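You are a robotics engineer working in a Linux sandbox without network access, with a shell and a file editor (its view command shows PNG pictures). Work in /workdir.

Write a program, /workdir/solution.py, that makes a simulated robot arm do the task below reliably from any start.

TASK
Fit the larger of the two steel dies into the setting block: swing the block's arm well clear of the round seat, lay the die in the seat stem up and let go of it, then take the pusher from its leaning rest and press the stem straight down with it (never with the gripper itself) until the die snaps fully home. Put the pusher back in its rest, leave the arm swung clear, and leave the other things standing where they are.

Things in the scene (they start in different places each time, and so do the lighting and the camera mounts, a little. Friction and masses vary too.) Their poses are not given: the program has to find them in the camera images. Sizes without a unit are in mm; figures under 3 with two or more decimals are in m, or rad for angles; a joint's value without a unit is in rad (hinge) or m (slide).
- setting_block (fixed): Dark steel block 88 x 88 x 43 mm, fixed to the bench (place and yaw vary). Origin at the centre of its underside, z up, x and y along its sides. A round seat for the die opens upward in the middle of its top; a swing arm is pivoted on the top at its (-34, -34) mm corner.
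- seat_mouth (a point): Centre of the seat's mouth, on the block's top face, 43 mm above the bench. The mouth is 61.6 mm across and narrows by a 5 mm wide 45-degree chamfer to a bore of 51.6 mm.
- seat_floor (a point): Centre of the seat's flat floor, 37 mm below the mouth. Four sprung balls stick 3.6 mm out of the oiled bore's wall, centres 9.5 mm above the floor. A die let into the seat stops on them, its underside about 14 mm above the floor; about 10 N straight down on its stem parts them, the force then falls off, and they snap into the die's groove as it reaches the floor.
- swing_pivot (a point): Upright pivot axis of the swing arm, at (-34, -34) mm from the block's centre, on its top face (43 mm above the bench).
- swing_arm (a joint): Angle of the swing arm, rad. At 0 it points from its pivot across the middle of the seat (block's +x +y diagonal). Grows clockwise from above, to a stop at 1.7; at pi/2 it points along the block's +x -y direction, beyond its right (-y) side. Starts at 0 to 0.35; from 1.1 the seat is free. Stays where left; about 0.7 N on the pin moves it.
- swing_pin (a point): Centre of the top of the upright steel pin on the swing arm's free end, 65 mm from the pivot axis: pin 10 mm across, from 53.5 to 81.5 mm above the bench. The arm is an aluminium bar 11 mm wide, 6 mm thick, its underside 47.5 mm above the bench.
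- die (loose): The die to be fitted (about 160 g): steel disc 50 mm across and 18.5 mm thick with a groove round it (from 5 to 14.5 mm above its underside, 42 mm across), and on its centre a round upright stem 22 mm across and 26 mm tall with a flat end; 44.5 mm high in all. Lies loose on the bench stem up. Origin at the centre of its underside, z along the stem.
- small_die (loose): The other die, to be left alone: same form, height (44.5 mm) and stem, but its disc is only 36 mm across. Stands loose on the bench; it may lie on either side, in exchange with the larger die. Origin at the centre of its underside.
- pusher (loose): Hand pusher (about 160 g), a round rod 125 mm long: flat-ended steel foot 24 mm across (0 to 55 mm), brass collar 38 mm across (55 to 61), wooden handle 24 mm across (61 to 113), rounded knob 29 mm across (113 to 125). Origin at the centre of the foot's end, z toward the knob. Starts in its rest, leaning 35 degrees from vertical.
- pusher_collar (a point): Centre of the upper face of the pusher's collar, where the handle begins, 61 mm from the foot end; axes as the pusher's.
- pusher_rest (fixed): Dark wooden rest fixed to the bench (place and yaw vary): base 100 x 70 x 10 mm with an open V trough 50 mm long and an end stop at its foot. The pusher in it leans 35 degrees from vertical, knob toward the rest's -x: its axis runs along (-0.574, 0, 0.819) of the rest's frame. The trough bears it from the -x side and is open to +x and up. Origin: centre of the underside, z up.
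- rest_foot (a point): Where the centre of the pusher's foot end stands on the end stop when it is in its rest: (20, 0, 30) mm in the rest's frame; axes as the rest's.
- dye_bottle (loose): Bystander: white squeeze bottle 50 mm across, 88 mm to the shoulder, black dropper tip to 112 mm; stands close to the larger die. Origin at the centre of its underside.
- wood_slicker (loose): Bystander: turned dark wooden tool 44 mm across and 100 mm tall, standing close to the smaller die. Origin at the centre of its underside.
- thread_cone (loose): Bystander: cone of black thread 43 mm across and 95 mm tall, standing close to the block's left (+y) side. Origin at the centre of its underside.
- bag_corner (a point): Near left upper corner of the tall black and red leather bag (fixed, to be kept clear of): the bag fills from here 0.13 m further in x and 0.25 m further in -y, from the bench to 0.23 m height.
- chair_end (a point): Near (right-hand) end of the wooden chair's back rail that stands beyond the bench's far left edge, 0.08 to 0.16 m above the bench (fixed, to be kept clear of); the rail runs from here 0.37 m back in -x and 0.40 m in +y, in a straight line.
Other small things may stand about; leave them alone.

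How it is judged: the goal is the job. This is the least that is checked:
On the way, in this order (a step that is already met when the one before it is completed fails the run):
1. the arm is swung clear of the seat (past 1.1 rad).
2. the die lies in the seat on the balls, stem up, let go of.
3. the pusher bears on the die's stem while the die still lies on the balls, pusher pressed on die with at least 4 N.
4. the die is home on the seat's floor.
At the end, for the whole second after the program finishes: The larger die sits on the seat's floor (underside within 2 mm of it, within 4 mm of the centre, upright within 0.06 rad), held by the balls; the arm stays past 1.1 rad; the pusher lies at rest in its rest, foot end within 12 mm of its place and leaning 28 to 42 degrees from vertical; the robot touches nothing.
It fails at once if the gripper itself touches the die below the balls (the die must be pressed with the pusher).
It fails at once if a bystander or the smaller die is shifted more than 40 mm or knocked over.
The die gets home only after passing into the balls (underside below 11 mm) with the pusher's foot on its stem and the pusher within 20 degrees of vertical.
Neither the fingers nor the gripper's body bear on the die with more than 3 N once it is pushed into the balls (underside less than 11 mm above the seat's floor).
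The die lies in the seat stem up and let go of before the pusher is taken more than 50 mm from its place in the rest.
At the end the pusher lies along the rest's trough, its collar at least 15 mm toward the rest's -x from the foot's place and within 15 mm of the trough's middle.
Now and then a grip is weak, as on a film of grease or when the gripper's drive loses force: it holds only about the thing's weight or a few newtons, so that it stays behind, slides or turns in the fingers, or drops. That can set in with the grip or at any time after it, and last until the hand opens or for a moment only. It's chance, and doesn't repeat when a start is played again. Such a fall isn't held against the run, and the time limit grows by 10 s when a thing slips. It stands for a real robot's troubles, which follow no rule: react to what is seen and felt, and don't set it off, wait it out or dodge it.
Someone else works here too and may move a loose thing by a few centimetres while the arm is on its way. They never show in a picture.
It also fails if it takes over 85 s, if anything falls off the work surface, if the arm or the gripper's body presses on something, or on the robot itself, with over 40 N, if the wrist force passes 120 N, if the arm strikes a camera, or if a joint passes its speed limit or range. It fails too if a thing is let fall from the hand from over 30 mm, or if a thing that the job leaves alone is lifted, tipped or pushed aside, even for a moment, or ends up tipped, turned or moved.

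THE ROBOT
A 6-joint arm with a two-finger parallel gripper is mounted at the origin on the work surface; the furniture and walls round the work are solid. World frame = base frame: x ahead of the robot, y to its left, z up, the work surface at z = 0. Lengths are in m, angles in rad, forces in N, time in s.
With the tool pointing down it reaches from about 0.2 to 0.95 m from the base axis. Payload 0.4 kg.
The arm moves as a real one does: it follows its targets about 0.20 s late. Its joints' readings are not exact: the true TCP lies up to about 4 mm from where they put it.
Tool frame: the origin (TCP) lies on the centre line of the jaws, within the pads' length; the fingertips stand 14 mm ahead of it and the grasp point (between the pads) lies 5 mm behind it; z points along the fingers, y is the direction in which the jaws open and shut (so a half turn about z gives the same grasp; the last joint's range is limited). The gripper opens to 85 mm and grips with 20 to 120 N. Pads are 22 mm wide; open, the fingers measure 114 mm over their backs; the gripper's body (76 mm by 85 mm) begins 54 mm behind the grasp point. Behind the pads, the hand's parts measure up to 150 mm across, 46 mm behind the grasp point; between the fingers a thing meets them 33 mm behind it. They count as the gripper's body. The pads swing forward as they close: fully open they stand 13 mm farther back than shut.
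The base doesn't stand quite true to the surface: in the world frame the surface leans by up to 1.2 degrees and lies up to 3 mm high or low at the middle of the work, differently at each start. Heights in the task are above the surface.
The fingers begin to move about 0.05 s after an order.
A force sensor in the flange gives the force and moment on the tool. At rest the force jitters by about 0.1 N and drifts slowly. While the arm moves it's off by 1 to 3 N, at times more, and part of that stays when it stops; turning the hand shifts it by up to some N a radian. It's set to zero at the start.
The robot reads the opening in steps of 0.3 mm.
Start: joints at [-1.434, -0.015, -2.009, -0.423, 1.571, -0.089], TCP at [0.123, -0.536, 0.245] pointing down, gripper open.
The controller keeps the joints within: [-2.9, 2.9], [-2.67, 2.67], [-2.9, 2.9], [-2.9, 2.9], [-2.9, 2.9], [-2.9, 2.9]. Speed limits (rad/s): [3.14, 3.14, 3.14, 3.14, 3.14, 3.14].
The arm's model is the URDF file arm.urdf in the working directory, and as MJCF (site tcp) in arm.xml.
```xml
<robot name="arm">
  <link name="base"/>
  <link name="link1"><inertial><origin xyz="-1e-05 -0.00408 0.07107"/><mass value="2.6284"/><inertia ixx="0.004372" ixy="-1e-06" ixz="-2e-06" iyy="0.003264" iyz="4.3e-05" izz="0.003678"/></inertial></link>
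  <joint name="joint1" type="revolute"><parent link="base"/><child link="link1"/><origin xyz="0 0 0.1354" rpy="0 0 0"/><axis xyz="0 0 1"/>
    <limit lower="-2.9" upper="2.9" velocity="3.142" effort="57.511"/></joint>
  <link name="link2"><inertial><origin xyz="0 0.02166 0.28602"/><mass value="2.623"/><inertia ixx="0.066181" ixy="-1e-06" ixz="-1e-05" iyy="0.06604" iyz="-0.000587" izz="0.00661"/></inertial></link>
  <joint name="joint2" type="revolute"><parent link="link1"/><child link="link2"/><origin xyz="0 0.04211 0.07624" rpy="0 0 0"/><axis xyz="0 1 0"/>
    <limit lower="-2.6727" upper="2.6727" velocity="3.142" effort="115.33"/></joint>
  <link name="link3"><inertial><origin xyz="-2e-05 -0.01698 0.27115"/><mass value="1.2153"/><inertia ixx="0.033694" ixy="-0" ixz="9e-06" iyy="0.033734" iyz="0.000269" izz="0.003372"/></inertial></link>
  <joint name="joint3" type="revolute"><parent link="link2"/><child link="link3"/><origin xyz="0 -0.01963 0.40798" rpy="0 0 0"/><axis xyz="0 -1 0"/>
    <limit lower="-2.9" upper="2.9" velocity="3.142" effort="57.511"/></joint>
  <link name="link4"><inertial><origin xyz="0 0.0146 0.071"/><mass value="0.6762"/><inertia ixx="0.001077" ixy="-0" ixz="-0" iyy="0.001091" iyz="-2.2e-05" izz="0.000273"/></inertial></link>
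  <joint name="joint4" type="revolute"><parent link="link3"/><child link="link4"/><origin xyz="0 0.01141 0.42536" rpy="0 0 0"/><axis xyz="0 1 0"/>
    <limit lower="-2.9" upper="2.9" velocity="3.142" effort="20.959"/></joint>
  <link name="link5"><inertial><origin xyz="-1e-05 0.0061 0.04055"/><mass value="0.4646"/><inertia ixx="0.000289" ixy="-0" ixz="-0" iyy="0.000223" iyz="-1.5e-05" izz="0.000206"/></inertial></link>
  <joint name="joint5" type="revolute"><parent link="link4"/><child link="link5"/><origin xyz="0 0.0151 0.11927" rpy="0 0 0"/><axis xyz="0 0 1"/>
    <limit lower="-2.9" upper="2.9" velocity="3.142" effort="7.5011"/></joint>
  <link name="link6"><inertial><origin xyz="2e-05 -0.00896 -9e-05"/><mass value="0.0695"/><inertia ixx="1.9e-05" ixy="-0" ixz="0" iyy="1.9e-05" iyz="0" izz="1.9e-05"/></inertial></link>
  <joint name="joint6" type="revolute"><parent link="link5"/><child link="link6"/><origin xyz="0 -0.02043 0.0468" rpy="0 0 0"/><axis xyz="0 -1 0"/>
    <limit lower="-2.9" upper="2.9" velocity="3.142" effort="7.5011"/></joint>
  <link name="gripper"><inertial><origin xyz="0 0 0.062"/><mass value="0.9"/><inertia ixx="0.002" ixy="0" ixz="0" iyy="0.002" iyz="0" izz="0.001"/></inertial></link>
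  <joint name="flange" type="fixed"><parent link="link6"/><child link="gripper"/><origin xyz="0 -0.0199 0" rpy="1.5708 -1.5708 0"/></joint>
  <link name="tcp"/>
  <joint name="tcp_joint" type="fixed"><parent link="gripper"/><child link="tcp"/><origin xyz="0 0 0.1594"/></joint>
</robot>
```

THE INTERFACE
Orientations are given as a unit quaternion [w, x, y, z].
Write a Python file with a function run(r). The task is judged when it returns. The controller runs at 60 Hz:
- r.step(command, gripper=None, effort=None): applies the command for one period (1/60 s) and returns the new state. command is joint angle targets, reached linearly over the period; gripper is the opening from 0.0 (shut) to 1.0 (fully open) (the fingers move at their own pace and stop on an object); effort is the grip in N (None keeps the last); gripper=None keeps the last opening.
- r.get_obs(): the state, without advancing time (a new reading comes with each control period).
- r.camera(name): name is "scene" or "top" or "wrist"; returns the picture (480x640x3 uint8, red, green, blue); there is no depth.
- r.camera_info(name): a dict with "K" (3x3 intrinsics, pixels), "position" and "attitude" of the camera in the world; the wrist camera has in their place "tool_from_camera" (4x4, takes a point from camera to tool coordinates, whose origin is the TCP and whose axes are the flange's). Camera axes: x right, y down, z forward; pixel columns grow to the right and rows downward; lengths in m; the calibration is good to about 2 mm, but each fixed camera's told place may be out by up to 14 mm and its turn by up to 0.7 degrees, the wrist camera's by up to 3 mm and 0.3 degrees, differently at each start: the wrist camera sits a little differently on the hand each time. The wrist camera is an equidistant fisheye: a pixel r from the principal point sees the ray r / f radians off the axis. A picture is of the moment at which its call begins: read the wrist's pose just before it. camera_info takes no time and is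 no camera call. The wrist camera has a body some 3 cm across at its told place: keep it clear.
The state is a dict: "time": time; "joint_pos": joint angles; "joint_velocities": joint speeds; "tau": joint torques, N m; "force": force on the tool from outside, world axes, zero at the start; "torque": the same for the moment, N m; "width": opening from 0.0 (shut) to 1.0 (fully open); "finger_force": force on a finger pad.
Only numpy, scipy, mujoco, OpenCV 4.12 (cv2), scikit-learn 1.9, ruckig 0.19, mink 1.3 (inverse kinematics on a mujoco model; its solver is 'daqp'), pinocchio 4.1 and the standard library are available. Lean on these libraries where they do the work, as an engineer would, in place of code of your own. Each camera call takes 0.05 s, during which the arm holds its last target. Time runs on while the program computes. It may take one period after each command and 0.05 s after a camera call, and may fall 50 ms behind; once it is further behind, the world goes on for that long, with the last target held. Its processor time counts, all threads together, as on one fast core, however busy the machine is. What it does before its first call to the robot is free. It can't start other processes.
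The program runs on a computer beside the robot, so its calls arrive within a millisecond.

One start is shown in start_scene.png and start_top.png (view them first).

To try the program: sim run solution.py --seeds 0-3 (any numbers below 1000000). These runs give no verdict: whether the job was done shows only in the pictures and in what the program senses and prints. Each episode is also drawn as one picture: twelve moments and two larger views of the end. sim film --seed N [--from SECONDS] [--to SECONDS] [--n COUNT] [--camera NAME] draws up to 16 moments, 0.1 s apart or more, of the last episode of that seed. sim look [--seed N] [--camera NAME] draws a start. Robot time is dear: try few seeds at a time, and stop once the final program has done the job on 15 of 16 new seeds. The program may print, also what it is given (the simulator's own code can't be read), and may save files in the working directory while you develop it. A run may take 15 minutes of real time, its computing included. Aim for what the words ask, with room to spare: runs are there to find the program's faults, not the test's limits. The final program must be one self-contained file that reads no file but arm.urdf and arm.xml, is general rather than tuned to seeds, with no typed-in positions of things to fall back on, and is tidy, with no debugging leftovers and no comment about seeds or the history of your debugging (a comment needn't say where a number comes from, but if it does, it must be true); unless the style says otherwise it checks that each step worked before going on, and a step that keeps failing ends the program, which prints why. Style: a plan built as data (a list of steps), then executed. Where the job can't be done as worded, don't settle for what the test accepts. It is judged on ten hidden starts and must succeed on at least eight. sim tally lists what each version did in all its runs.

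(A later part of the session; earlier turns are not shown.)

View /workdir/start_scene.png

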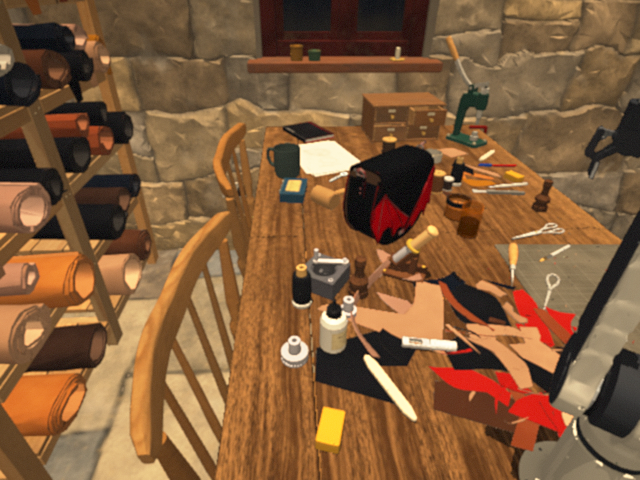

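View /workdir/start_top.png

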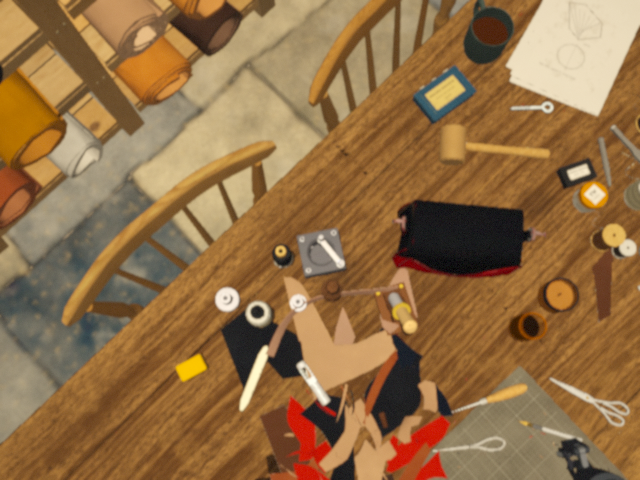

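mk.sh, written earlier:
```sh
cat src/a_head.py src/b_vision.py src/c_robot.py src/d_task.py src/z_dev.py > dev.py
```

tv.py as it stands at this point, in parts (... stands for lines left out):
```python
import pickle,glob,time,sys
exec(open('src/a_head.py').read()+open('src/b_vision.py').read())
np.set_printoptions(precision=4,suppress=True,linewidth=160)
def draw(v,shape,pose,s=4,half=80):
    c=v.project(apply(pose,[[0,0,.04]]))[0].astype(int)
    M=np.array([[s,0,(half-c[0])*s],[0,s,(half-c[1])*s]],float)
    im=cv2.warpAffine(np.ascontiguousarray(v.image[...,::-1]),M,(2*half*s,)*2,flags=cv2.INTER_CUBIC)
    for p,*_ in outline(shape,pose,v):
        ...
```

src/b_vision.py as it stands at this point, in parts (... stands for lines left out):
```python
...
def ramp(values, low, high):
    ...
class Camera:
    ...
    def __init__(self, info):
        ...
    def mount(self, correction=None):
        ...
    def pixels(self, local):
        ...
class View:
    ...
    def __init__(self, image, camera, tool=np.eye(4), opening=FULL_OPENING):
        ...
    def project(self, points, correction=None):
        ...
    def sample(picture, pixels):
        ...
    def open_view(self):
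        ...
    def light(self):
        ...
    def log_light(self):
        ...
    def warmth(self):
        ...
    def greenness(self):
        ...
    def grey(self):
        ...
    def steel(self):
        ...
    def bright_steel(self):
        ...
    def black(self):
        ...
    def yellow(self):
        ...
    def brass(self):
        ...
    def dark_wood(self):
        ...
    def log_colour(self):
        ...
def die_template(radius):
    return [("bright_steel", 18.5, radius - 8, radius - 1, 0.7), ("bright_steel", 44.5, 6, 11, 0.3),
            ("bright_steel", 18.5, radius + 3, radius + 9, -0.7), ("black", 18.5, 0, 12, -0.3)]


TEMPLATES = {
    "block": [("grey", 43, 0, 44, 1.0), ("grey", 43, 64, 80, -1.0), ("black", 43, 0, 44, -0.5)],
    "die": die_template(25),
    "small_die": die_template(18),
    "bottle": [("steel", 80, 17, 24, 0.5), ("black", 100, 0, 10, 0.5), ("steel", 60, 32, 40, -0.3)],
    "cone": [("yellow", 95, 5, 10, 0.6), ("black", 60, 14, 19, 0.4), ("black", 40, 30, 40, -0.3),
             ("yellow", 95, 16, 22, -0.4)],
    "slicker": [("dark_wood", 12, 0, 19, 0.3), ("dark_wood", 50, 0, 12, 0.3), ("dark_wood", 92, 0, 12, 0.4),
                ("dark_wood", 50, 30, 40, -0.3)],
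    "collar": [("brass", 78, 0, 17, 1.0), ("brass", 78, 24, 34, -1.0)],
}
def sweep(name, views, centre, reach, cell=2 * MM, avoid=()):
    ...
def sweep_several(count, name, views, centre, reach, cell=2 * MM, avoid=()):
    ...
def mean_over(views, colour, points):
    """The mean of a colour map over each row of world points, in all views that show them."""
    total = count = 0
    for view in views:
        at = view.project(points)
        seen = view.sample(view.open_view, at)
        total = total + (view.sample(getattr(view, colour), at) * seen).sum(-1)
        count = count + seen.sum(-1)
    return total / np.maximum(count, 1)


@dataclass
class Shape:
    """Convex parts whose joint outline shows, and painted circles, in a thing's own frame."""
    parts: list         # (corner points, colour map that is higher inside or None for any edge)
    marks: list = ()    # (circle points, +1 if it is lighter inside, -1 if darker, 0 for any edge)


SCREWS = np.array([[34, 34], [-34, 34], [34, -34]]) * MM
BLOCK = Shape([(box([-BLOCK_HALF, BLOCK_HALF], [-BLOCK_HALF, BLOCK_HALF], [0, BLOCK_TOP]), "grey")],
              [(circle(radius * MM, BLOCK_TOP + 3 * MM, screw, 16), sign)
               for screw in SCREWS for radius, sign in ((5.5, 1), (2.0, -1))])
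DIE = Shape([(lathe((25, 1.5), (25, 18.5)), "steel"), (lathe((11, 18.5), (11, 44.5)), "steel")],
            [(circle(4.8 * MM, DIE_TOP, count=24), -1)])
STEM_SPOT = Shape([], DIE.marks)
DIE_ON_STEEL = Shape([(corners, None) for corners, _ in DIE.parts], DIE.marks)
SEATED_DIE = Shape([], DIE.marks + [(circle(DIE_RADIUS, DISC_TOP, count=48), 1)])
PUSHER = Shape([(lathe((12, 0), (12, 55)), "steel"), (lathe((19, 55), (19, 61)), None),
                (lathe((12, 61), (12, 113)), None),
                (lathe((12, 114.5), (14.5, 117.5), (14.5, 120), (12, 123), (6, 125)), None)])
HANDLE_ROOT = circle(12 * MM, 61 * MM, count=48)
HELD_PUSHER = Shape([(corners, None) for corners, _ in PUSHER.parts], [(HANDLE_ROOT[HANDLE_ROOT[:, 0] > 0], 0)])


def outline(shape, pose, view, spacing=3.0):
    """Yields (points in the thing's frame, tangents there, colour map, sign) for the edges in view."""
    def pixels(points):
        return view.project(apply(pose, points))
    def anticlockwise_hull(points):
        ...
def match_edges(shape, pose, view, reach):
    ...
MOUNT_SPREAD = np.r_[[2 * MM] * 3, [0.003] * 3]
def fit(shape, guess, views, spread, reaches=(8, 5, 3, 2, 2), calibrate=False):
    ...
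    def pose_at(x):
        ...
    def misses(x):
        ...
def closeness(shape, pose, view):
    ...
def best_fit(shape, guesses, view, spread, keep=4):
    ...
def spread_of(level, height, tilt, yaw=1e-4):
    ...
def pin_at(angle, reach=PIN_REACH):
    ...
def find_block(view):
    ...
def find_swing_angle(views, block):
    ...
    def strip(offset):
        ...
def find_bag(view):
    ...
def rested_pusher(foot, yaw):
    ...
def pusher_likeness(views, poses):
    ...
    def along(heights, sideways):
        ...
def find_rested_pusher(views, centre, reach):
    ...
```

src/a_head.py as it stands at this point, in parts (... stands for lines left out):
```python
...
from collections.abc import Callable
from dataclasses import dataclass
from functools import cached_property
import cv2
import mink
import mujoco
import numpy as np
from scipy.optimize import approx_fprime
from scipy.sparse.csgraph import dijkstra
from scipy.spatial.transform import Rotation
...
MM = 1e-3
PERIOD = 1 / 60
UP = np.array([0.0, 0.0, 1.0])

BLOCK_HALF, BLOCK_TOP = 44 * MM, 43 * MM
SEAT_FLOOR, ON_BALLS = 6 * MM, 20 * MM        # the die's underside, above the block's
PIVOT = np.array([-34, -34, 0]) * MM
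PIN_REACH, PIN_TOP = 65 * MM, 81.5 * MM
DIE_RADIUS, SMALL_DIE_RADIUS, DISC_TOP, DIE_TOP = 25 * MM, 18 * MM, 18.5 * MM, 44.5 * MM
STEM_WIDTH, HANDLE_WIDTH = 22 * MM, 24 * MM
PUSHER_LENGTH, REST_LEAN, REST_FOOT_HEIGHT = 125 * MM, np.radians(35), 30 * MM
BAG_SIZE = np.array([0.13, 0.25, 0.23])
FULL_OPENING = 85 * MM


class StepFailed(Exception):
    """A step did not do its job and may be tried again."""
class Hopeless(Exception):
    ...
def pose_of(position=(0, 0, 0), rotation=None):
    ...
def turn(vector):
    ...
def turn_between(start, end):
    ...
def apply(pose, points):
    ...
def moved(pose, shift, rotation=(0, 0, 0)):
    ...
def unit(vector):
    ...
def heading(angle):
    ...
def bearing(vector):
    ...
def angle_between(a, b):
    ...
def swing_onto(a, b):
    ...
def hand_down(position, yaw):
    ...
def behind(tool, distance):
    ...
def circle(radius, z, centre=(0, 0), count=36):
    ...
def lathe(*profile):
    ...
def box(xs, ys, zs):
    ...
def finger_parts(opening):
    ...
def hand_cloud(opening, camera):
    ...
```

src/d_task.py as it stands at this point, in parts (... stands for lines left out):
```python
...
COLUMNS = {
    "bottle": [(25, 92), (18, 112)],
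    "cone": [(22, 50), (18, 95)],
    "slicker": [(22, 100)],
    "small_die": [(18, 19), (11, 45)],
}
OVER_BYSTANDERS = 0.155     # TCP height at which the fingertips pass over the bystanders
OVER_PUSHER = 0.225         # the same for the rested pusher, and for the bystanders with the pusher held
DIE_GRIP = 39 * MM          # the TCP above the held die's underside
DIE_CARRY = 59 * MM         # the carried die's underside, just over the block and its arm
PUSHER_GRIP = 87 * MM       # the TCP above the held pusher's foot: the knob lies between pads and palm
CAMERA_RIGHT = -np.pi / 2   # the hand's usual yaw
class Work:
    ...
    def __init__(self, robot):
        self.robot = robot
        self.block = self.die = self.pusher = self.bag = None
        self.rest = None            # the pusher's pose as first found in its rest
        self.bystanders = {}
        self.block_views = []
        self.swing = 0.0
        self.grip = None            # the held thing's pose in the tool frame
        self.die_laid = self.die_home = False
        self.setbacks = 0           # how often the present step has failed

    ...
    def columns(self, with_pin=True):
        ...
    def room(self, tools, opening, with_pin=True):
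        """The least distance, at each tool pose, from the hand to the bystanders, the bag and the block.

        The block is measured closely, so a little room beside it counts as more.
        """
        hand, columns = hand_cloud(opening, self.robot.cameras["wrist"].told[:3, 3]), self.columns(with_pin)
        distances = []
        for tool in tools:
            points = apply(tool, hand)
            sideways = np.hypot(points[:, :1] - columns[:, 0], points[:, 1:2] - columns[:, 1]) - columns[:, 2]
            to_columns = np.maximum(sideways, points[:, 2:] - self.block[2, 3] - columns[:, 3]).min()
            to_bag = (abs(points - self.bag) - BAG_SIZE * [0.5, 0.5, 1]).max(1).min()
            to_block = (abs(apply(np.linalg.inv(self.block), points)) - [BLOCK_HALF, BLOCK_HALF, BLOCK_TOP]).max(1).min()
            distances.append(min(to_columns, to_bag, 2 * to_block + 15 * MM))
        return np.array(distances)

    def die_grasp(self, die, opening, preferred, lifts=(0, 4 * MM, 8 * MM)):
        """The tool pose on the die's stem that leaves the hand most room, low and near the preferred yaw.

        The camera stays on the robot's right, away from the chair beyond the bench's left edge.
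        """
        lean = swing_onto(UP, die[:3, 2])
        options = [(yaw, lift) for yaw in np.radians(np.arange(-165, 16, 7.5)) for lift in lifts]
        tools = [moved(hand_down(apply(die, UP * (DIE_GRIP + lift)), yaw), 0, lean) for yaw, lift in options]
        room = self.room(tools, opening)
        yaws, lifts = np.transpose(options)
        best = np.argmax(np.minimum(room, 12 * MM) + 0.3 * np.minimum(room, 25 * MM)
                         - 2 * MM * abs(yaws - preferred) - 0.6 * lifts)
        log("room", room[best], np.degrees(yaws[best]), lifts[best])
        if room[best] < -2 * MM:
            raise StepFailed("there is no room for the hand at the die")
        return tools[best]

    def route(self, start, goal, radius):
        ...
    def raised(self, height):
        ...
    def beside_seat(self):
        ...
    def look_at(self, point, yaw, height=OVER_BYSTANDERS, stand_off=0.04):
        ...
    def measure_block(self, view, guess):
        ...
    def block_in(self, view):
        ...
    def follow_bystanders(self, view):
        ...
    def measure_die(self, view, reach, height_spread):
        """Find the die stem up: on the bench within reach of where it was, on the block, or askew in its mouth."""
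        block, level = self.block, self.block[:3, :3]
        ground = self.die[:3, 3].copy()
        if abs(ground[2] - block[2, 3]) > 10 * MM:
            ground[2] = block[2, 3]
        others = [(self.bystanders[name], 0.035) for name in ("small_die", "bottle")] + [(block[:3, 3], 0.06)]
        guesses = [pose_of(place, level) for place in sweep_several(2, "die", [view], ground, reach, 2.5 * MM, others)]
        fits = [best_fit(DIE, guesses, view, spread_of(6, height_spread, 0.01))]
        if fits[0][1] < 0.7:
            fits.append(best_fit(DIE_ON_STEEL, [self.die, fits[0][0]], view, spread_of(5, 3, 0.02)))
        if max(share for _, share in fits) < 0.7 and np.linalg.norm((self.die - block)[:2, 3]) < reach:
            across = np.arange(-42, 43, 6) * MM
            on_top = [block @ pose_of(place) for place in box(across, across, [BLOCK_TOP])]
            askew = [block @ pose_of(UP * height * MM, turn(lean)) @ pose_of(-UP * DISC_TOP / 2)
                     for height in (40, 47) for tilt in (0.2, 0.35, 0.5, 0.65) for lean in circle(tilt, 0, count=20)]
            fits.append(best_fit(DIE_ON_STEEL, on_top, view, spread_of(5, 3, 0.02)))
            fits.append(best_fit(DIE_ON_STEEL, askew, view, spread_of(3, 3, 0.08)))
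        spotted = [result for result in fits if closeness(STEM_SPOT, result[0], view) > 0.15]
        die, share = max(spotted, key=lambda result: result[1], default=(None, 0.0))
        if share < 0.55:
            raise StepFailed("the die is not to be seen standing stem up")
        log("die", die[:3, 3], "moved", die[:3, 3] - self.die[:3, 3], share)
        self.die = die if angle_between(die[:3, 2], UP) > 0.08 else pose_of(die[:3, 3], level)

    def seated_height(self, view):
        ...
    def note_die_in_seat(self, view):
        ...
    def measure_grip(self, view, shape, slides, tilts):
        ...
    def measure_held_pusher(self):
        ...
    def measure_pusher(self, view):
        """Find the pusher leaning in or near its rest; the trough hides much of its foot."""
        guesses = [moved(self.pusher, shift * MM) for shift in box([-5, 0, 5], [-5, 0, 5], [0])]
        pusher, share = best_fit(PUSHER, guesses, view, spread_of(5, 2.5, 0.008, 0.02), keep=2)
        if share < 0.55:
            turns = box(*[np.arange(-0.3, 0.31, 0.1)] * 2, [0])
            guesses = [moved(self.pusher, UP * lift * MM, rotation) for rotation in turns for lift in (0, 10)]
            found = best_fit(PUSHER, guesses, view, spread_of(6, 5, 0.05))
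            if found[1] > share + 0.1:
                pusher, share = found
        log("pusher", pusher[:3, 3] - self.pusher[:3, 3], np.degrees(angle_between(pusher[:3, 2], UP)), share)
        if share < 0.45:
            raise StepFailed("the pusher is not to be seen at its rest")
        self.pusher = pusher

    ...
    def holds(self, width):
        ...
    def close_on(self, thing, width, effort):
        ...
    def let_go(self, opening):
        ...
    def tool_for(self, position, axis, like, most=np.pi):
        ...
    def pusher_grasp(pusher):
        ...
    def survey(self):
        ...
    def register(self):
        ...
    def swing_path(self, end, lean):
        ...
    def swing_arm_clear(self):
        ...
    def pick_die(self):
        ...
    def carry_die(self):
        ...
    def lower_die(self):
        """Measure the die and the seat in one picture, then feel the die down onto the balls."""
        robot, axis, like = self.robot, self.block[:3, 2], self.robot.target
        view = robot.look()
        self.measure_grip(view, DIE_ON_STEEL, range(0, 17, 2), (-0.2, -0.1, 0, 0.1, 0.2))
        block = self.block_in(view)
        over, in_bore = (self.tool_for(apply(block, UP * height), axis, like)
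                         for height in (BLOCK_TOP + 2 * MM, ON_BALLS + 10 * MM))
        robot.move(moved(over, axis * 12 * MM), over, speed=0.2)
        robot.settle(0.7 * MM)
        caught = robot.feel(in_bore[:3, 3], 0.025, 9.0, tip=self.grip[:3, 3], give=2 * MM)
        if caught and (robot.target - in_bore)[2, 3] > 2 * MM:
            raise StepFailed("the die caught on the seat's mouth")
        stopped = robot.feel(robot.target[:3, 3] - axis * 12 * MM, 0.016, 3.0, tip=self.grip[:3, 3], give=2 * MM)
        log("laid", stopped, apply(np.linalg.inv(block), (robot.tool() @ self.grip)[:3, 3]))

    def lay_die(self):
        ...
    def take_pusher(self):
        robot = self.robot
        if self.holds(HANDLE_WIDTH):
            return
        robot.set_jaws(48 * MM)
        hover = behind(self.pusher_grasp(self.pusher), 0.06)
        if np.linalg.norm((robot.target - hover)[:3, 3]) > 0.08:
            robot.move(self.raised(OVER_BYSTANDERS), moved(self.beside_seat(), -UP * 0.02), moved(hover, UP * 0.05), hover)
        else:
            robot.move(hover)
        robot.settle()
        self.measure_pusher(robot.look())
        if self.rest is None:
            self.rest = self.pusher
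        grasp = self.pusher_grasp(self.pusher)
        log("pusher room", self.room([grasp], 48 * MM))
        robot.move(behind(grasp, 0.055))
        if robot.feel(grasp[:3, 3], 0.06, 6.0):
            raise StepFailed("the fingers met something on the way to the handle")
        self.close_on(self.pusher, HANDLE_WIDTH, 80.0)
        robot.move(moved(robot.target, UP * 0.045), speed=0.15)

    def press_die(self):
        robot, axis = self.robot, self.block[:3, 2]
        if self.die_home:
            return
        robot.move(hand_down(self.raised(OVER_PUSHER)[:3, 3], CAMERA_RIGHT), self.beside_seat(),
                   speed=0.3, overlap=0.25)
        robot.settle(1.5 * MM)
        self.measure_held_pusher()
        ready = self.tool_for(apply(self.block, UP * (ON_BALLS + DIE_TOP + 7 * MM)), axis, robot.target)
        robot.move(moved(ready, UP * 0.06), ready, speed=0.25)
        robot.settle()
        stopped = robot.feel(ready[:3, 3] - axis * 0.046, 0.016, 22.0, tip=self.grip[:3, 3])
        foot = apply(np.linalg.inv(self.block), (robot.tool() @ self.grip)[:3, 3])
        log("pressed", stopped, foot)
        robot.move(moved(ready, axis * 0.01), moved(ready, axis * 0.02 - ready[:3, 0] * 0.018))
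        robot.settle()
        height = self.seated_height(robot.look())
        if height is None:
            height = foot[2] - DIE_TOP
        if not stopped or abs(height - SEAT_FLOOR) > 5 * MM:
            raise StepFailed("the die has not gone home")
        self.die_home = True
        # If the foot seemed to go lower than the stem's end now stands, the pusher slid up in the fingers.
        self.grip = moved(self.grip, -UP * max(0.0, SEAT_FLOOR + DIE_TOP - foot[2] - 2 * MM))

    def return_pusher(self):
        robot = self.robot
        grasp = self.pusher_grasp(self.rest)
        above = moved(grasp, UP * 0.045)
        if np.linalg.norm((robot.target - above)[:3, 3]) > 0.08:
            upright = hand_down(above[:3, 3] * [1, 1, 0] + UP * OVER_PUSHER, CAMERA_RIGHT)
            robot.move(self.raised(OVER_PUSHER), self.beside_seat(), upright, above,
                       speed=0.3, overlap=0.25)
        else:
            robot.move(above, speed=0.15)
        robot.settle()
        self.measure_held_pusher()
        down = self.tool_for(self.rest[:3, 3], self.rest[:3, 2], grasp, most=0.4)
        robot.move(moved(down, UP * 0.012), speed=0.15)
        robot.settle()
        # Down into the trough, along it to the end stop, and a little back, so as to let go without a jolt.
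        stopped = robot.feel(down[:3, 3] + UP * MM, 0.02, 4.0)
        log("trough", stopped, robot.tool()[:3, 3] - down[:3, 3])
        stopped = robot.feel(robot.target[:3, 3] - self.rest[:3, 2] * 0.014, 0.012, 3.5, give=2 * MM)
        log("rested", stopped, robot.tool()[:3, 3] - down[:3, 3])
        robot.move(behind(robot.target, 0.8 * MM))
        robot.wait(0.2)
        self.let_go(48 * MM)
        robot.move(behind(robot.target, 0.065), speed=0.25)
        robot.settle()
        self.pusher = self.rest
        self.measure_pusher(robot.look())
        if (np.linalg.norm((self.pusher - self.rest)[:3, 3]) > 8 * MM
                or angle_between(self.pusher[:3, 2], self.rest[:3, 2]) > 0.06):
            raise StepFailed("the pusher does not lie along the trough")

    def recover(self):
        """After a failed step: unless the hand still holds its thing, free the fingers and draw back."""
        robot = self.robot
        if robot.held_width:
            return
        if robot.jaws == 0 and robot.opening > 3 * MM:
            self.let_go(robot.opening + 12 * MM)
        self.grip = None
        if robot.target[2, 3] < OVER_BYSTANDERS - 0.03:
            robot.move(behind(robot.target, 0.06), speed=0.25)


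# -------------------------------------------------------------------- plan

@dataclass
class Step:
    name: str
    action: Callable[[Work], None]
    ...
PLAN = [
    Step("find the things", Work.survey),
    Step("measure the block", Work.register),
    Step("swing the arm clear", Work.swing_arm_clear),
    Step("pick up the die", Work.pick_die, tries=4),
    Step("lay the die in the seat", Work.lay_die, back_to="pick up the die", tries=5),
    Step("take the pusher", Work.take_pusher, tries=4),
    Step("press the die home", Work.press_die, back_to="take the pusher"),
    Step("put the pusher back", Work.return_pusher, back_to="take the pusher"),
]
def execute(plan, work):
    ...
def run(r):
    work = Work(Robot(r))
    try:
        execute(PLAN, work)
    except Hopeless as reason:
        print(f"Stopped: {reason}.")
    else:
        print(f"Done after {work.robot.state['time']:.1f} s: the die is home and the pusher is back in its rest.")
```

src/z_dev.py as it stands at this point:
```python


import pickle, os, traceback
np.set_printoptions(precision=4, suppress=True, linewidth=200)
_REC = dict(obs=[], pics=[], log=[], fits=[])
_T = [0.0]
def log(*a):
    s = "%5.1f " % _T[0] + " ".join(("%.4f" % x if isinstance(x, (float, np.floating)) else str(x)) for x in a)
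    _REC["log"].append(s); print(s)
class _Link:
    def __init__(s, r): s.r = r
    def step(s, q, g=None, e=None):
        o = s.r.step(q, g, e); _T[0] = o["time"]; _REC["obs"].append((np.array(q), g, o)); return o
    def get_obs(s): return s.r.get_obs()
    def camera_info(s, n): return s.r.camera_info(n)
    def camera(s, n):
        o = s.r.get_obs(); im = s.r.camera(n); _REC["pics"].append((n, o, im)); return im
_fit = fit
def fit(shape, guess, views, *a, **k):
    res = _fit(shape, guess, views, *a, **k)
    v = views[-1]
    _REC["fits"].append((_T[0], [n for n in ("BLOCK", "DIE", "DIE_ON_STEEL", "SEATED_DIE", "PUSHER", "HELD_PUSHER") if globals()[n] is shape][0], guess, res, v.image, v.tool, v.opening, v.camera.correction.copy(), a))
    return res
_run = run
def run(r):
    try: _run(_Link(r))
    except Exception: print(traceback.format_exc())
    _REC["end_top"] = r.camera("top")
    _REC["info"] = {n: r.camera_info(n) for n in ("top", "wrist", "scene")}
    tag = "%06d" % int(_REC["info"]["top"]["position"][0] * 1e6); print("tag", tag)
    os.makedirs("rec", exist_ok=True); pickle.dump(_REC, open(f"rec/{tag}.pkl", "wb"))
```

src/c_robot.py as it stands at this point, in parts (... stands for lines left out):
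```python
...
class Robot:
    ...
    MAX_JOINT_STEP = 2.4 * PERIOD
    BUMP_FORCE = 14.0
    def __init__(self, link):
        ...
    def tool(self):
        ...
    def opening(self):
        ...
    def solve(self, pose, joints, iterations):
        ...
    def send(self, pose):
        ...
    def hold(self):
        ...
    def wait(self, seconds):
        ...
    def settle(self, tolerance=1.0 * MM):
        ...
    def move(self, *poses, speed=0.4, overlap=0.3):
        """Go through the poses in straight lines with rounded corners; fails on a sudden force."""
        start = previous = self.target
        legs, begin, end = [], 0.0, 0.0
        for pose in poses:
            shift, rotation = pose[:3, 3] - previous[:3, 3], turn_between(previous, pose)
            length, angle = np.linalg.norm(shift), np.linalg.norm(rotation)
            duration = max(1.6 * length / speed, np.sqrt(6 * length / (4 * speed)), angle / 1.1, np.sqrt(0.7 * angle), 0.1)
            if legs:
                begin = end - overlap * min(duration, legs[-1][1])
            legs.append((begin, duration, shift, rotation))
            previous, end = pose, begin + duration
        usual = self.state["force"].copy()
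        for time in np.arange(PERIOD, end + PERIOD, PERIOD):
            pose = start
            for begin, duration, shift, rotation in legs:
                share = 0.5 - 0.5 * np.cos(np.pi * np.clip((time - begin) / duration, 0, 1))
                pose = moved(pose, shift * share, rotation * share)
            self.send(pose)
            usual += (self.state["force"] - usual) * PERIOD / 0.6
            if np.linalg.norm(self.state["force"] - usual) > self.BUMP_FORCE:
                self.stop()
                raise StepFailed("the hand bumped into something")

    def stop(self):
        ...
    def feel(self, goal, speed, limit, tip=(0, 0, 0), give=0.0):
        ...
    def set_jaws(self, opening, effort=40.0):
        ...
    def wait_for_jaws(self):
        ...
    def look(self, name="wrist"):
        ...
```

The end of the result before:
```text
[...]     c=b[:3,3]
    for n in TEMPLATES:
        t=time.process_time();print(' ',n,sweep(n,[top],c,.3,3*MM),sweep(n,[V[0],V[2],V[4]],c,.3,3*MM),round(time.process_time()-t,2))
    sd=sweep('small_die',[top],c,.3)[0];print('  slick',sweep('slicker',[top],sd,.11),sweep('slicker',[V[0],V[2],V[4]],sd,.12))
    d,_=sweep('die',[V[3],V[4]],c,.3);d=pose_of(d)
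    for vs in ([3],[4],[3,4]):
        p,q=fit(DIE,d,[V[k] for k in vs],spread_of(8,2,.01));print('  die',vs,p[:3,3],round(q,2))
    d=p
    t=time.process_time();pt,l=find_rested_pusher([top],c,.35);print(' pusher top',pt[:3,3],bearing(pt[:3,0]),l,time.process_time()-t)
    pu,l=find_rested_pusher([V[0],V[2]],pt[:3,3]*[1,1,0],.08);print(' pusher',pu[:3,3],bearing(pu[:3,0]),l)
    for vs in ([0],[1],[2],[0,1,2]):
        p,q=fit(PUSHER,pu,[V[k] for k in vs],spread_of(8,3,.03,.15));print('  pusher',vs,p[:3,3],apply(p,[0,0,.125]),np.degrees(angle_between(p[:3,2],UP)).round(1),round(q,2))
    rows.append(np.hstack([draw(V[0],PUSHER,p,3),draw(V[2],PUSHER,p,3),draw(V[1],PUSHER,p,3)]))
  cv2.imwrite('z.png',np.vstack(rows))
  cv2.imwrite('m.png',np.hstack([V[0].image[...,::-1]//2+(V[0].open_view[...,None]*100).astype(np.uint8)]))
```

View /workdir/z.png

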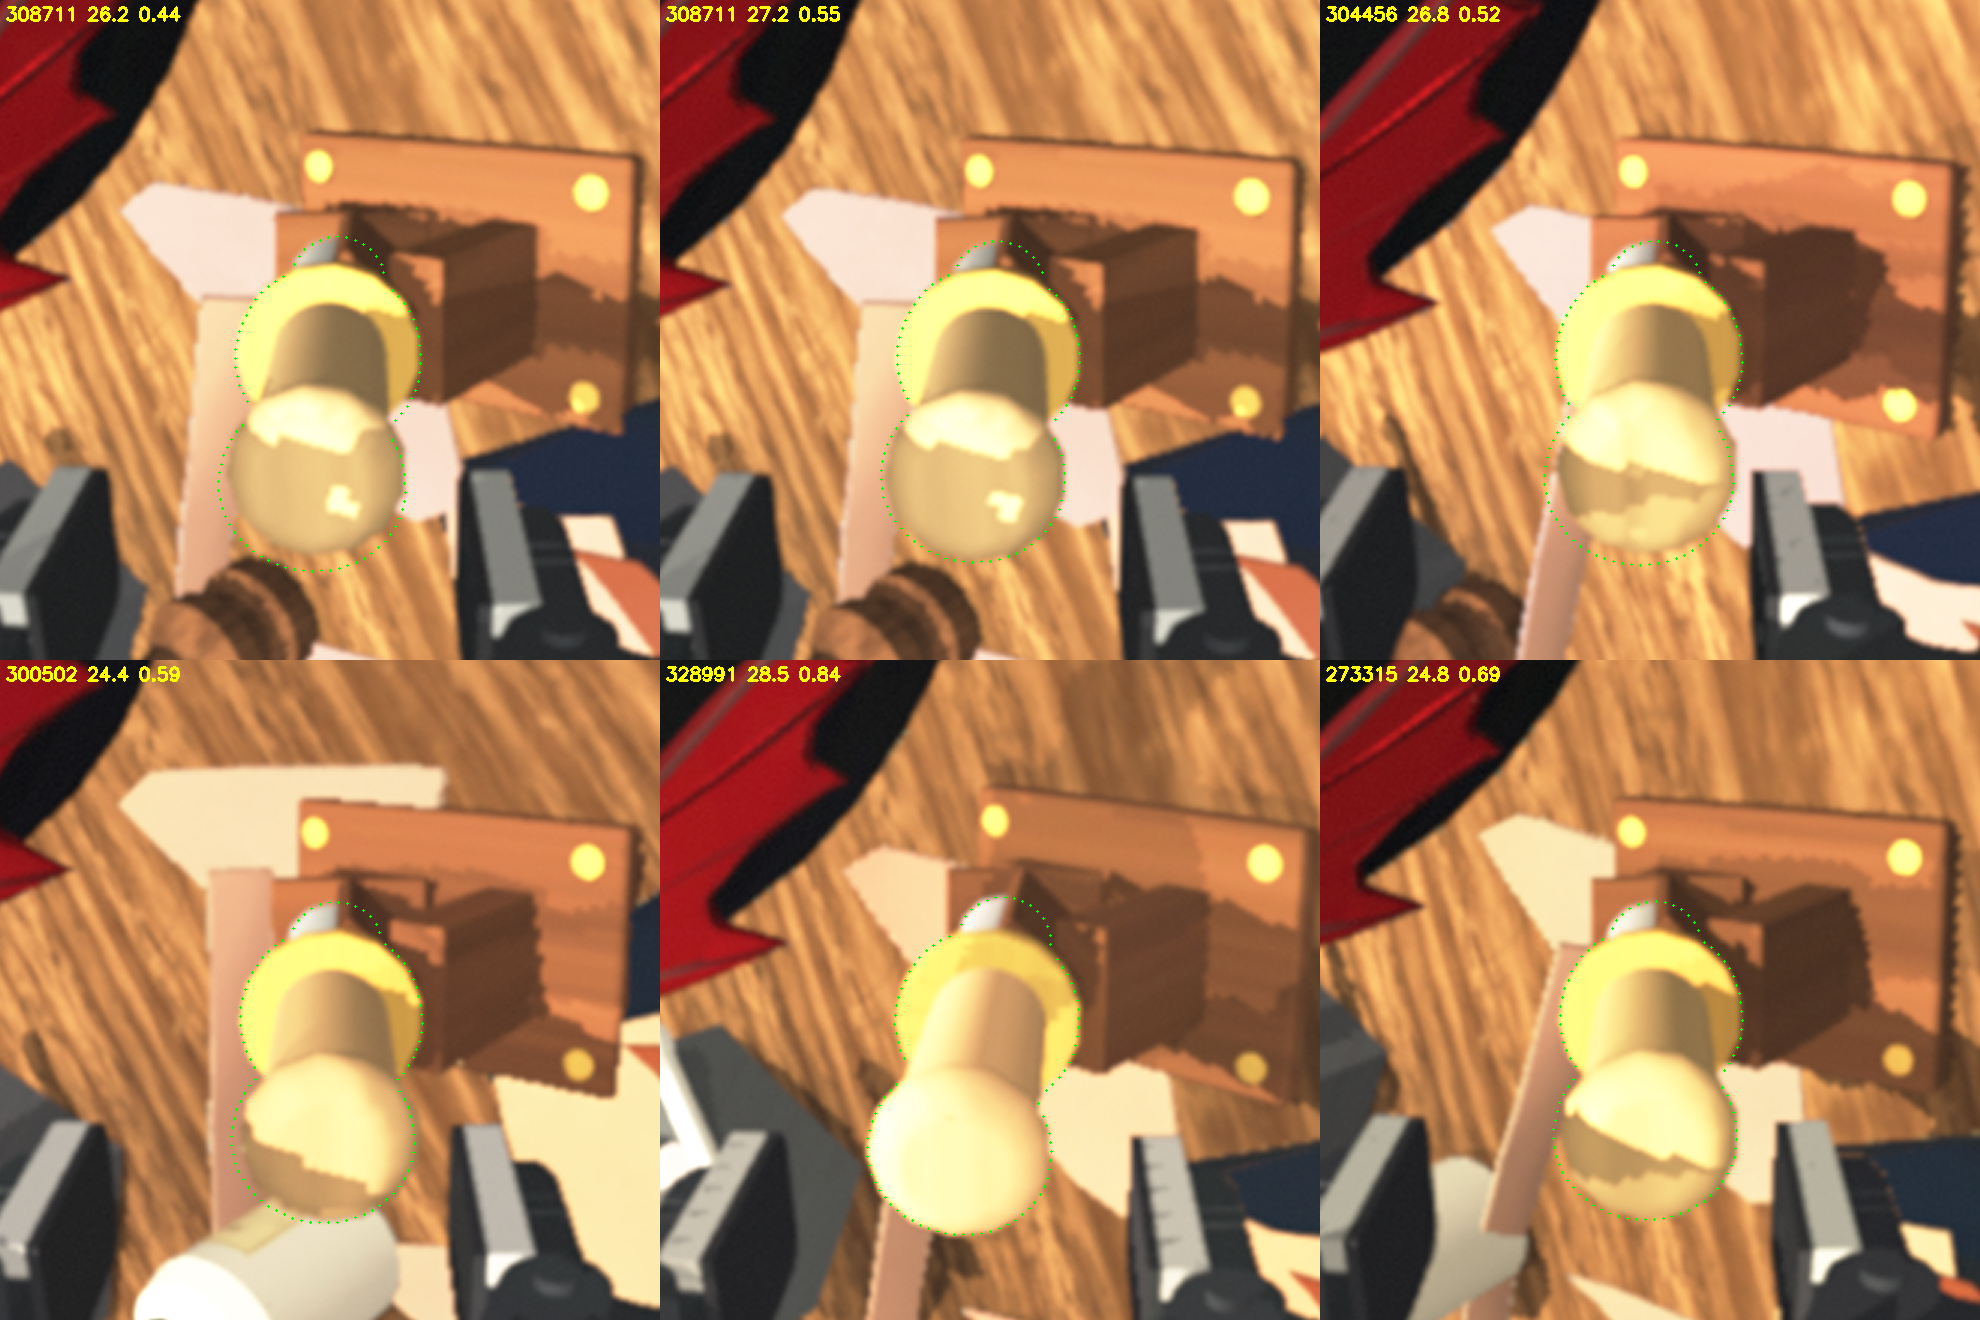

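```bash
cd /workdir; cat > tq.py <<'E'
import pickle,sys,os
from tv import *
root=[(HANDLE_ROOT[HANDLE_ROOT[:,1]<0],0)]
knob=circle(14.5*MM,118.5*MM,count=48)
V={'old':PUSHER,'root':Shape(PUSHER.parts,root),'root+knob':Shape(PUSHER.parts,root+[(knob[knob[:,1]<-6*MM],0)])}
tags=sorted(glob.glob('rec/*.pkl'),key=os.path.getmtime)[-26:]
out={k:[] for k in V}
for f in tags:
    R=pickle.load(open(f,'rb'));cam=Camera(R['info']['wrist'])
    F=[x for x in R['fits'] if x[1]=='PUSHER']
    G=[x for x in F if x[0]>15]
    if not G: continue
    prior=F[0][3][0]; s=f[4:10]
    for k,sh in V.items():
      for zs in ([0],[-4,0,4]):
        if k=='old' and len(zs)>1: continue
        t,n,g,_,im,tool,op,cor,a=G[0];cam.correction=cor;v=View(im,cam,tool,op)
        t0=time.process_time()
        p,q=best_fit(sh,[moved(prior,x*MM) for x in box([-5,0,5],[-5,0,5],zs)],v,spread_of(5,2.5,.008,.02),keep=2)
        loc=apply(np.linalg.inv(tool),apply(p,UP*.087))*1e3
        s+=f" | {k}{len(zs)} {q:.2f} {loc.round(1)}"
    print(s,round(time.process_time()-t0,2))
E
python tq.py
```

```text
312698 | old1 0.91 [ 0.7 -3.9 64.4] | root1 0.85 [ 0.6 -3.9 64.5] | root3 0.85 [ 0.6 -3.9 64.5] | root+knob1 0.87 [ 0.6 -3.8 64.7] | root+knob3 0.87 [ 0.6 -3.8 64.5] 0.23
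336934 | old1 0.94 [ 1.  -0.9 63.6] | root1 0.86 [ 0.9 -0.9 63.7] | root3 0.86 [ 0.9 -0.9 63.7] | root+knob1 0.86 [ 0.9 -0.9 63.8] | root+knob3 0.86 [ 1.3 -0.9 62.7] 0.31
326092 | old1 0.95 [-0.  -6.6 63.7] | root1 0.84 [-0.  -6.6 63.8] | root3 0.84 [ 0.4 -6.5 62.9] | root+knob1 0.83 [ 0.  -6.5 63.6] | root+knob3 0.84 [ 0.3 -6.5 62.9] 0.24
289444 | old1 0.87 [-0.7 -3.  63.6] | root1 0.82 [-0.6 -3.  63.3] | root3 0.85 [-1.2 -3.  64.8] | root+knob1 0.81 [-0.6 -3.  63.3] | root+knob3 0.85 [-1.4 -3.  65.1] 0.36
285261 | old1 0.90 [-4.3 -1.8 61.1] | root1 0.82 [-4.4 -1.9 61.4] | root3 0.82 [-4.3 -1.9 61.3] | root+knob1 0.84 [-4.4 -1.9 61.4] | root+knob3 0.84 [-4.4 -1.9 61.4] 0.3
344251 | old1 0.65 [-1.6 -6.2 60.5] | root1 0.60 [-1.6 -6.2 60.6] | root3 0.60 [-2.2 -6.4 62.1] | root+knob1 0.67 [-1.6 -6.5 62.6] | root+knob3 0.73 [-2.3 -6.5 64.9] 0.38
309180 | old1 0.51 [-1.2  5.3 61.2] | root1 0.60 [-1.4  5.4 61.7] | root3 0.63 [-2.3  5.4 64.4] | root+knob1 0.61 [-1.3  5.4 61.4] | root+knob3 0.61 [-1.3  5.4 61.4] 0.42
289376 | old1 0.66 [-3.5  0.9 63.8] | root1 0.71 [-3.6  1.  63.9] | root3 0.71 [-3.6  1.  63.9] | root+knob1 0.72 [-3.8  1.  64.3] | root+knob3 0.72 [-3.8  1.  64.3] 0.37
313714 | old1 0.78 [-3.2  5.  62.5] | root1 0.75 [-3.6  5.  63.1] | root3 0.78 [-4.1  5.  64.2] | root+knob1 0.76 [-4.   5.  63.7] | root+knob3 0.76 [-4.   5.  63.7] 0.38
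299977 | old1 0.80 [-3.9 -2.9 63.2] | root1 0.78 [-3.9 -2.8 63.1] | root3 0.78 [-3.4 -2.7 61.9] | root+knob1 0.78 [-4.2 -2.9 63.5] | root+knob3 0.78 [-3.8 -2.8 62.4] 0.27
306732 | old1 0.62 [ 0.1  6.2 61.9] | root1 0.66 [ 0.2  6.2 60.9] | root3 0.70 [-0.6  6.1 63.8] | root+knob1 0.68 [ 0.5  6.3 61.3] | root+knob3 0.74 [-0.4  6.5 65. ] 0.28
352413 | old1 0.76 [-6.8 -1.2 61.2] | root1 0.74 [-6.9 -1.2 61.3] | root3 0.74 [-6.9 -1.2 61.3] | root+knob1 0.74 [-7.3 -1.3 61.7] | root+knob3 0.74 [-7.3 -1.3 61.7] 0.28
336404 | old1 0.83 [-4.8 -1.6 62.8] | root1 0.81 [-4.9 -1.5 62.8] | root3 0.81 [-4.9 -1.5 62.8] | root+knob1 0.81 [-5.1 -1.5 63.3] | root+knob3 0.81 [-5.1 -1.5 63.3] 0.43
304456 | old1 0.52 [ 0.1  7.9 59.4] | root1 0.62 [ 0.5  8.1 61.4] | root3 0.68 [-0.2  8.2 64. ] | root+knob1 0.60 [ 0.4  8.2 61.1] | root+knob3 0.70 [-1.1  8.4 65.3] 0.42
328991 | old1 0.84 [-2.4 -0.7 60.4] | root1 0.83 [-2.2 -0.6 60. ] | root3 0.82 [-2.2 -0.6 60.2] | root+knob1 0.79 [-2.3 -0.7 60.2] | root+knob3 0.79 [-2.3 -0.7 60.2] 0.29
303832 | old1 0.82 [-1.8 -1.  64.6] | root1 0.84 [-1.6 -0.9 64.2] | root3 0.84 [-1.6 -0.9 64.2] | root+knob1 0.83 [-2.  -1.  64.8] | root+knob3 0.83 [-2.  -1.  64.8] 0.33
300502 | old1 0.59 [-3.   5.5 63.4] | root1 0.62 [-3.4  5.5 63.8] | root3 0.65 [-4.3  5.6 65.9] | root+knob1 0.66 [-3.8  5.7 64.7] | root+knob3 0.71 [-4.4  5.8 66.2] 0.42
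279136 | old1 0.78 [-2.9  5.7 62.6] | root1 0.76 [-3.2  5.6 63.1] | root3 0.77 [-3.7  5.6 64.2] | root+knob1 0.77 [-3.4  5.7 63.6] | root+knob3 0.79 [-3.8  5.6 64.4] 0.43
329680 | old1 0.81 [-5.3 -0.9 61.6] | root1 0.82 [-5.4 -0.9 61.7] | root3 0.82 [-5.4 -0.9 61.7] | root+knob1 0.79 [-5.6 -0.9 62. ] | root+knob3 0.78 [-5.6 -0.9 62. ] 0.45
268051 | old1 0.83 [-1.9  2.1 65. ] | root1 0.76 [-2.2  2.  65.3] | root3 0.77 [-2.7  2.  66.6] | root+knob1 0.79 [-2.2  2.1 65.3] | root+knob3 0.79 [-2.5  2.  66.2] 0.37
273315 | old1 0.69 [-3.5  5.1 62.8] | root1 0.66 [-4.   5.1 63.3] | root3 0.70 [-4.9  5.1 65.5] | root+knob1 0.69 [-4.   5.1 63.2] | root+knob3 0.72 [-4.8  5.1 65.4] 0.31
299486 | old1 0.73 [-3.4  0.4 63.2] | root1 0.67 [-3.2  0.4 62.7] | root3 0.69 [-3.7  0.4 63.9] | root+knob1 0.64 [-3.3  0.4 63. ] | root+knob3 0.64 [-3.2  0.4 62.8] 0.32
308711 | old1 0.44 [-1.8  3.1 59.2] | root1 0.67 [-2.5  3.1 64.4] | root3 0.70 [-3.1  3.1 66.3] | root+knob1 0.71 [-2.5  3.2 64.6] | root+knob3 0.72 [-3.1  3.1 66.4] 0.31
```

```bash
cd /workdir; python - <<'E'
p='src/b_vision.py'; s=open(p).read()
s=s.replace('''HANDLE_ROOT = circle(12 * MM, 61 * MM, count=48)
''','''# Seen from over its knob, the pusher also shows these rims on the camera's side.
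HANDLE_ROOT, KNOB_RIM = circle(12 * MM, 61 * MM, count=48), circle(14.5 * MM, 118.5 * MM, count=48)
RESTED_PUSHER = Shape(PUSHER.parts, [(HANDLE_ROOT[HANDLE_ROOT[:, 1] < 0], 0), (KNOB_RIM[KNOB_RIM[:, 1] < -6 * MM], 0)])
''')
s=s.replace('''("bright_steel", 18.5, radius - 8''','''("bright_steel", 18.5, radius - 8''')
s=s.replace('DIE.marks + [(circle(DIE_RADIUS,','DIE.marks + [(circle(DIE_RADIUS,')
open(p,'w').write(s)

p='src/a_head.py'; s=open(p).read()
s=s.replace("DIE_RADIUS, SMALL_DIE_RADIUS, DISC_TOP, DIE_TOP = 25 * MM, 18 * MM, 18.5 * MM, 44.5 * MM","DIE_RADIUS, DISC_TOP, DIE_TOP = 25 * MM, 18.5 * MM, 44.5 * MM")
s=s.replace("PUSHER_LENGTH, REST_LEAN, REST_FOOT_HEIGHT = 125 * MM, np.radians(35), 30 * MM","REST_LEAN, REST_FOOT_HEIGHT = np.radians(35), 30 * MM")
open(p,'w').write(s)

p='src/d_task.py'; s=open(p).read()
s=s.replace("box([-5, 0, 5], [-5, 0, 5], [0])]\n        pusher, share = best_fit(PUSHER,","box([-5, 0, 5], [-5, 0, 5], [-4, 0, 4])]\n        pusher, share = best_fit(RESTED_PUSHER,")
s=s.replace("found = best_fit(PUSHER, guesses","found = best_fit(RESTED_PUSHER, guesses")
s=s.replace("        if share < 0.55:\n            turns","        if share < 0.6:\n            turns")
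s=s.replace('''        yaws, lifts = np.transpose(options)
''','''        yaws, heights = np.transpose(options)
''').replace("- 0.6 * lifts)","- 0.6 * heights)").replace("lifts[best])","heights[best])")
s=s.replace('''        stopped = robot.feel(robot.target[:3, 3] - axis * 12 * MM''','''        robot.feel(robot.target[:3, 3] - axis * 12 * MM''').replace('log("laid", stopped,','log("laid",')
s=s.replace("stopped = robot.feel(down[:3, 3]","robot.feel(down[:3, 3]").replace('log("trough", stopped,','log("trough",')
s=s.replace("stopped = robot.feel(robot.target[:3, 3] - self.rest","robot.feel(robot.target[:3, 3] - self.rest").replace('log("rested", stopped,','log("rested",')
s=s.replace('''            robot.move(self.raised(OVER_PUSHER), self.beside_seat(), upright, above,
                       speed=0.3, overlap=0.25)''','''            robot.move(self.raised(OVER_PUSHER), self.beside_seat(), upright, above, speed=0.3, overlap=0.25)''')
open(p,'w').write(s)
p='src/z_dev.py'; s=open(p).read()
s=s.replace('"PUSHER", "HELD','"PUSHER", "RESTED_PUSHER", "HELD')
open(p,'w').write(s)
E
cat > final.sh <<'E'
cat src/a_head.py src/b_vision.py src/c_robot.py src/d_task.py | grep -vE '^\s*log\(' > solution.py
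E
sh final.sh; sh mk.sh; python -m pyflakes solution.py 2>&1 | head; python - <<'E'
import ast,re,collections
src=open('solution.py').read(); t=ast.parse(src)
words=collections.Counter(re.findall(r'\w+',src))
for n in ast.walk(t):
    if isinstance(n,(ast.FunctionDef,ast.ClassDef)) and words[n.name]<2: print('unused def',n.name)
    if isinstance(n,ast.FunctionDef):
        loads={x.id for x in ast.walk(n) if isinstance(x,ast.Name) and isinstance(x.ctx,ast.Load)}
        st={x.id for x in ast.walk(n) if isinstance(x,ast.Name) and isinstance(x.ctx,ast.Store)}|{a.arg for a in n.args.args}
        u=st-loads-{'_','self'}
        if u: print(n.name,u)
for n in t.body:
    if isinstance(n,ast.Assign):
        for x in ast.walk(n.targets[0]):
            if isinstance(x,ast.Name) and words[x.id]<2: print('unused',x.id)
print(len(src.splitlines()), max(map(len,src.splitlines())))
E
grep -n -iE "seed|debug|log\(|open\(" solution.py; awk 'length>120{print FILENAME": "FNR": "length}' solution.py
```

```text
1198 123
210:        return np.log(self.light + 20)
256:        return np.log(self.rgb + 30)
solution.py: 512: 123
solution.py: 595: 123
solution.py: 718: 121
solution.py: 1070: 123
```

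```bash
cd /workdir; python - <<'E'
p='src/b_vision.py'; s=open(p).read()
p='src/c_robot.py'; s=open(p).read()
s=s.replace('''            duration = max(1.6 * length / speed, np.sqrt(6 * length / (4 * speed)), angle / 1.1, np.sqrt(0.7 * angle), 0.1)''',
'''            duration = max(1.6 * length / speed, np.sqrt(1.5 * length / speed), angle / 1.1, np.sqrt(0.7 * angle), 0.1)''')
open(p,'w').write(s)
p='src/d_task.py'; s=open(p).read()
s=s.replace('''            to_block = (abs(apply(np.linalg.inv(self.block), points)) - [BLOCK_HALF, BLOCK_HALF, BLOCK_TOP]).max(1).min()
''','''            in_block_frame = apply(np.linalg.inv(self.block), points)
            to_block = (abs(in_block_frame) - [BLOCK_HALF, BLOCK_HALF, BLOCK_TOP]).max(1).min()
''')
s=s.replace('''            robot.move(self.raised(OVER_BYSTANDERS), moved(self.beside_seat(), -UP * 0.02), moved(hover, UP * 0.05), hover)''',
'''            robot.move(self.raised(OVER_BYSTANDERS), moved(self.beside_seat(), -UP * 0.02),
                       moved(hover, UP * 0.05), hover)''')
s=s.replace('''        self.die_laid = self.die_home = False
''','''        self.die_laid = False
        self.die_gap = None         # once the die is home, its measured height over the seat's floor
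''')
s=s.replace("        if self.die_home:\n","        if self.die_gap is not None:\n")
s=s.replace("        self.die_home = True\n","        self.die_gap = height - SEAT_FLOOR\n")
s=s.replace('''        print(f"Done after {work.robot.state['time']:.1f} s: the die is home and the pusher is back in its rest.")''',
'''        print(f"Done after {work.robot.state['time']:.1f} s: {work.outcome()}.")''')
s=s.replace('''            robot.move(behind(robot.target, 0.06), speed=0.25)

''','''            robot.move(behind(robot.target, 0.06), speed=0.25)

    def outcome(self):
        lean = np.degrees(angle_between(self.pusher[:3, 2], self.block[:3, 2]))
        offset = np.linalg.norm((self.pusher - self.rest)[:3, 3])
        return (f"as measured, the arm is at {self.swing:.2f} rad, the die {self.die_gap / MM:+.1f} mm from the floor "
                f"and the pusher {offset / MM:.1f} mm from its place, leaning {lean:.0f} degrees")

''')
open(p,'w').write(s)
E
sh final.sh; sh mk.sh; awk 'length>120{print FILENAME": "FNR": "$0}' solution.py; grep -n "die_home" solution.py; sim run solution.py --seeds 100-103
```

```text
solution.py: 512:         leaning = np.array([rested_pusher(collar + UP * REST_FOOT_HEIGHT + heading(yaw) * 58 * MM * np.sin(REST_LEAN), yaw)
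seed 100: ran (44.23 s, 0.57 s of it while the program computed)
  peaks (forces smoothed over 0.04 s; joint_speed as a share of its limit): {'wrist_N': 23.09, 'joint_speed': 0.59}
  printed:
    Done after 42.8 s: as measured, the arm is at 1.51 rad, the die -3.0 mm from the floor and the pusher 0.7 mm from its place, leaning 36 degrees.
seed 101: ran (51.37 s, 0.2 s of it while the program computed)
  peaks (forces smoothed over 0.04 s; joint_speed as a share of its limit): {'wrist_N': 22.17, 'joint_speed': 0.59}
  printed:
    21.1 s: could not lay the die in the seat: the die caught on the seat's mouth
    21.6 s: could not lay the die in the seat: the hand bumped into something
    24.1 s: could not lay the die in the seat: the die caught on the seat's mouth
    Done after 50.0 s: as measured, the arm is at 1.50 rad, the die -0.5 mm from the floor and the pusher 0.6 mm from its place, leaning 36 degrees.
seed 102: ran (43.43 s, 0.37 s of it while the program computed)
  peaks (forces smoothed over 0.04 s; joint_speed as a share of its limit): {'wrist_N': 24.47, 'joint_speed': 0.57}
  printed:
    Done after 42.0 s: as measured, the arm is at 1.51 rad, the die -1.3 mm from the floor and the pusher 1.9 mm from its place, leaning 35 degrees.
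seed 103: ran (31.01 s, 0.14 s of it while the program computed)
  peaks (forces smoothed over 0.04 s; joint_speed as a share of its limit): {'wrist_N': 16.93, 'joint_speed': 0.57}
  printed:
    19.6 s: could not lay the die in the seat: the die caught on the seat's mouth
    22.1 s: could not lay the die in the seat: the die caught on the seat's mouth
    24.7 s: could not lay the die in the seat: the die caught on the seat's mouth
    27.2 s: could not lay the die in the seat: the die caught on the seat's mouth
    29.7 s: could not lay the die in the seat: the die caught on the seat's mouth
    Stopped: 'lay the die in the seat' failed 5 times, last because the die caught on the seat's mouth.
seed 100 drawn, picture: /workdir/pics/film_55_100.png
seed 101 drawn, picture: /workdir/pics/film_55_101.png
seed 102 drawn, picture: /workdir/pics/film_55_102.png
seed 103 drawn, picture: /workdir/pics/film_55_103.png
4 run
```

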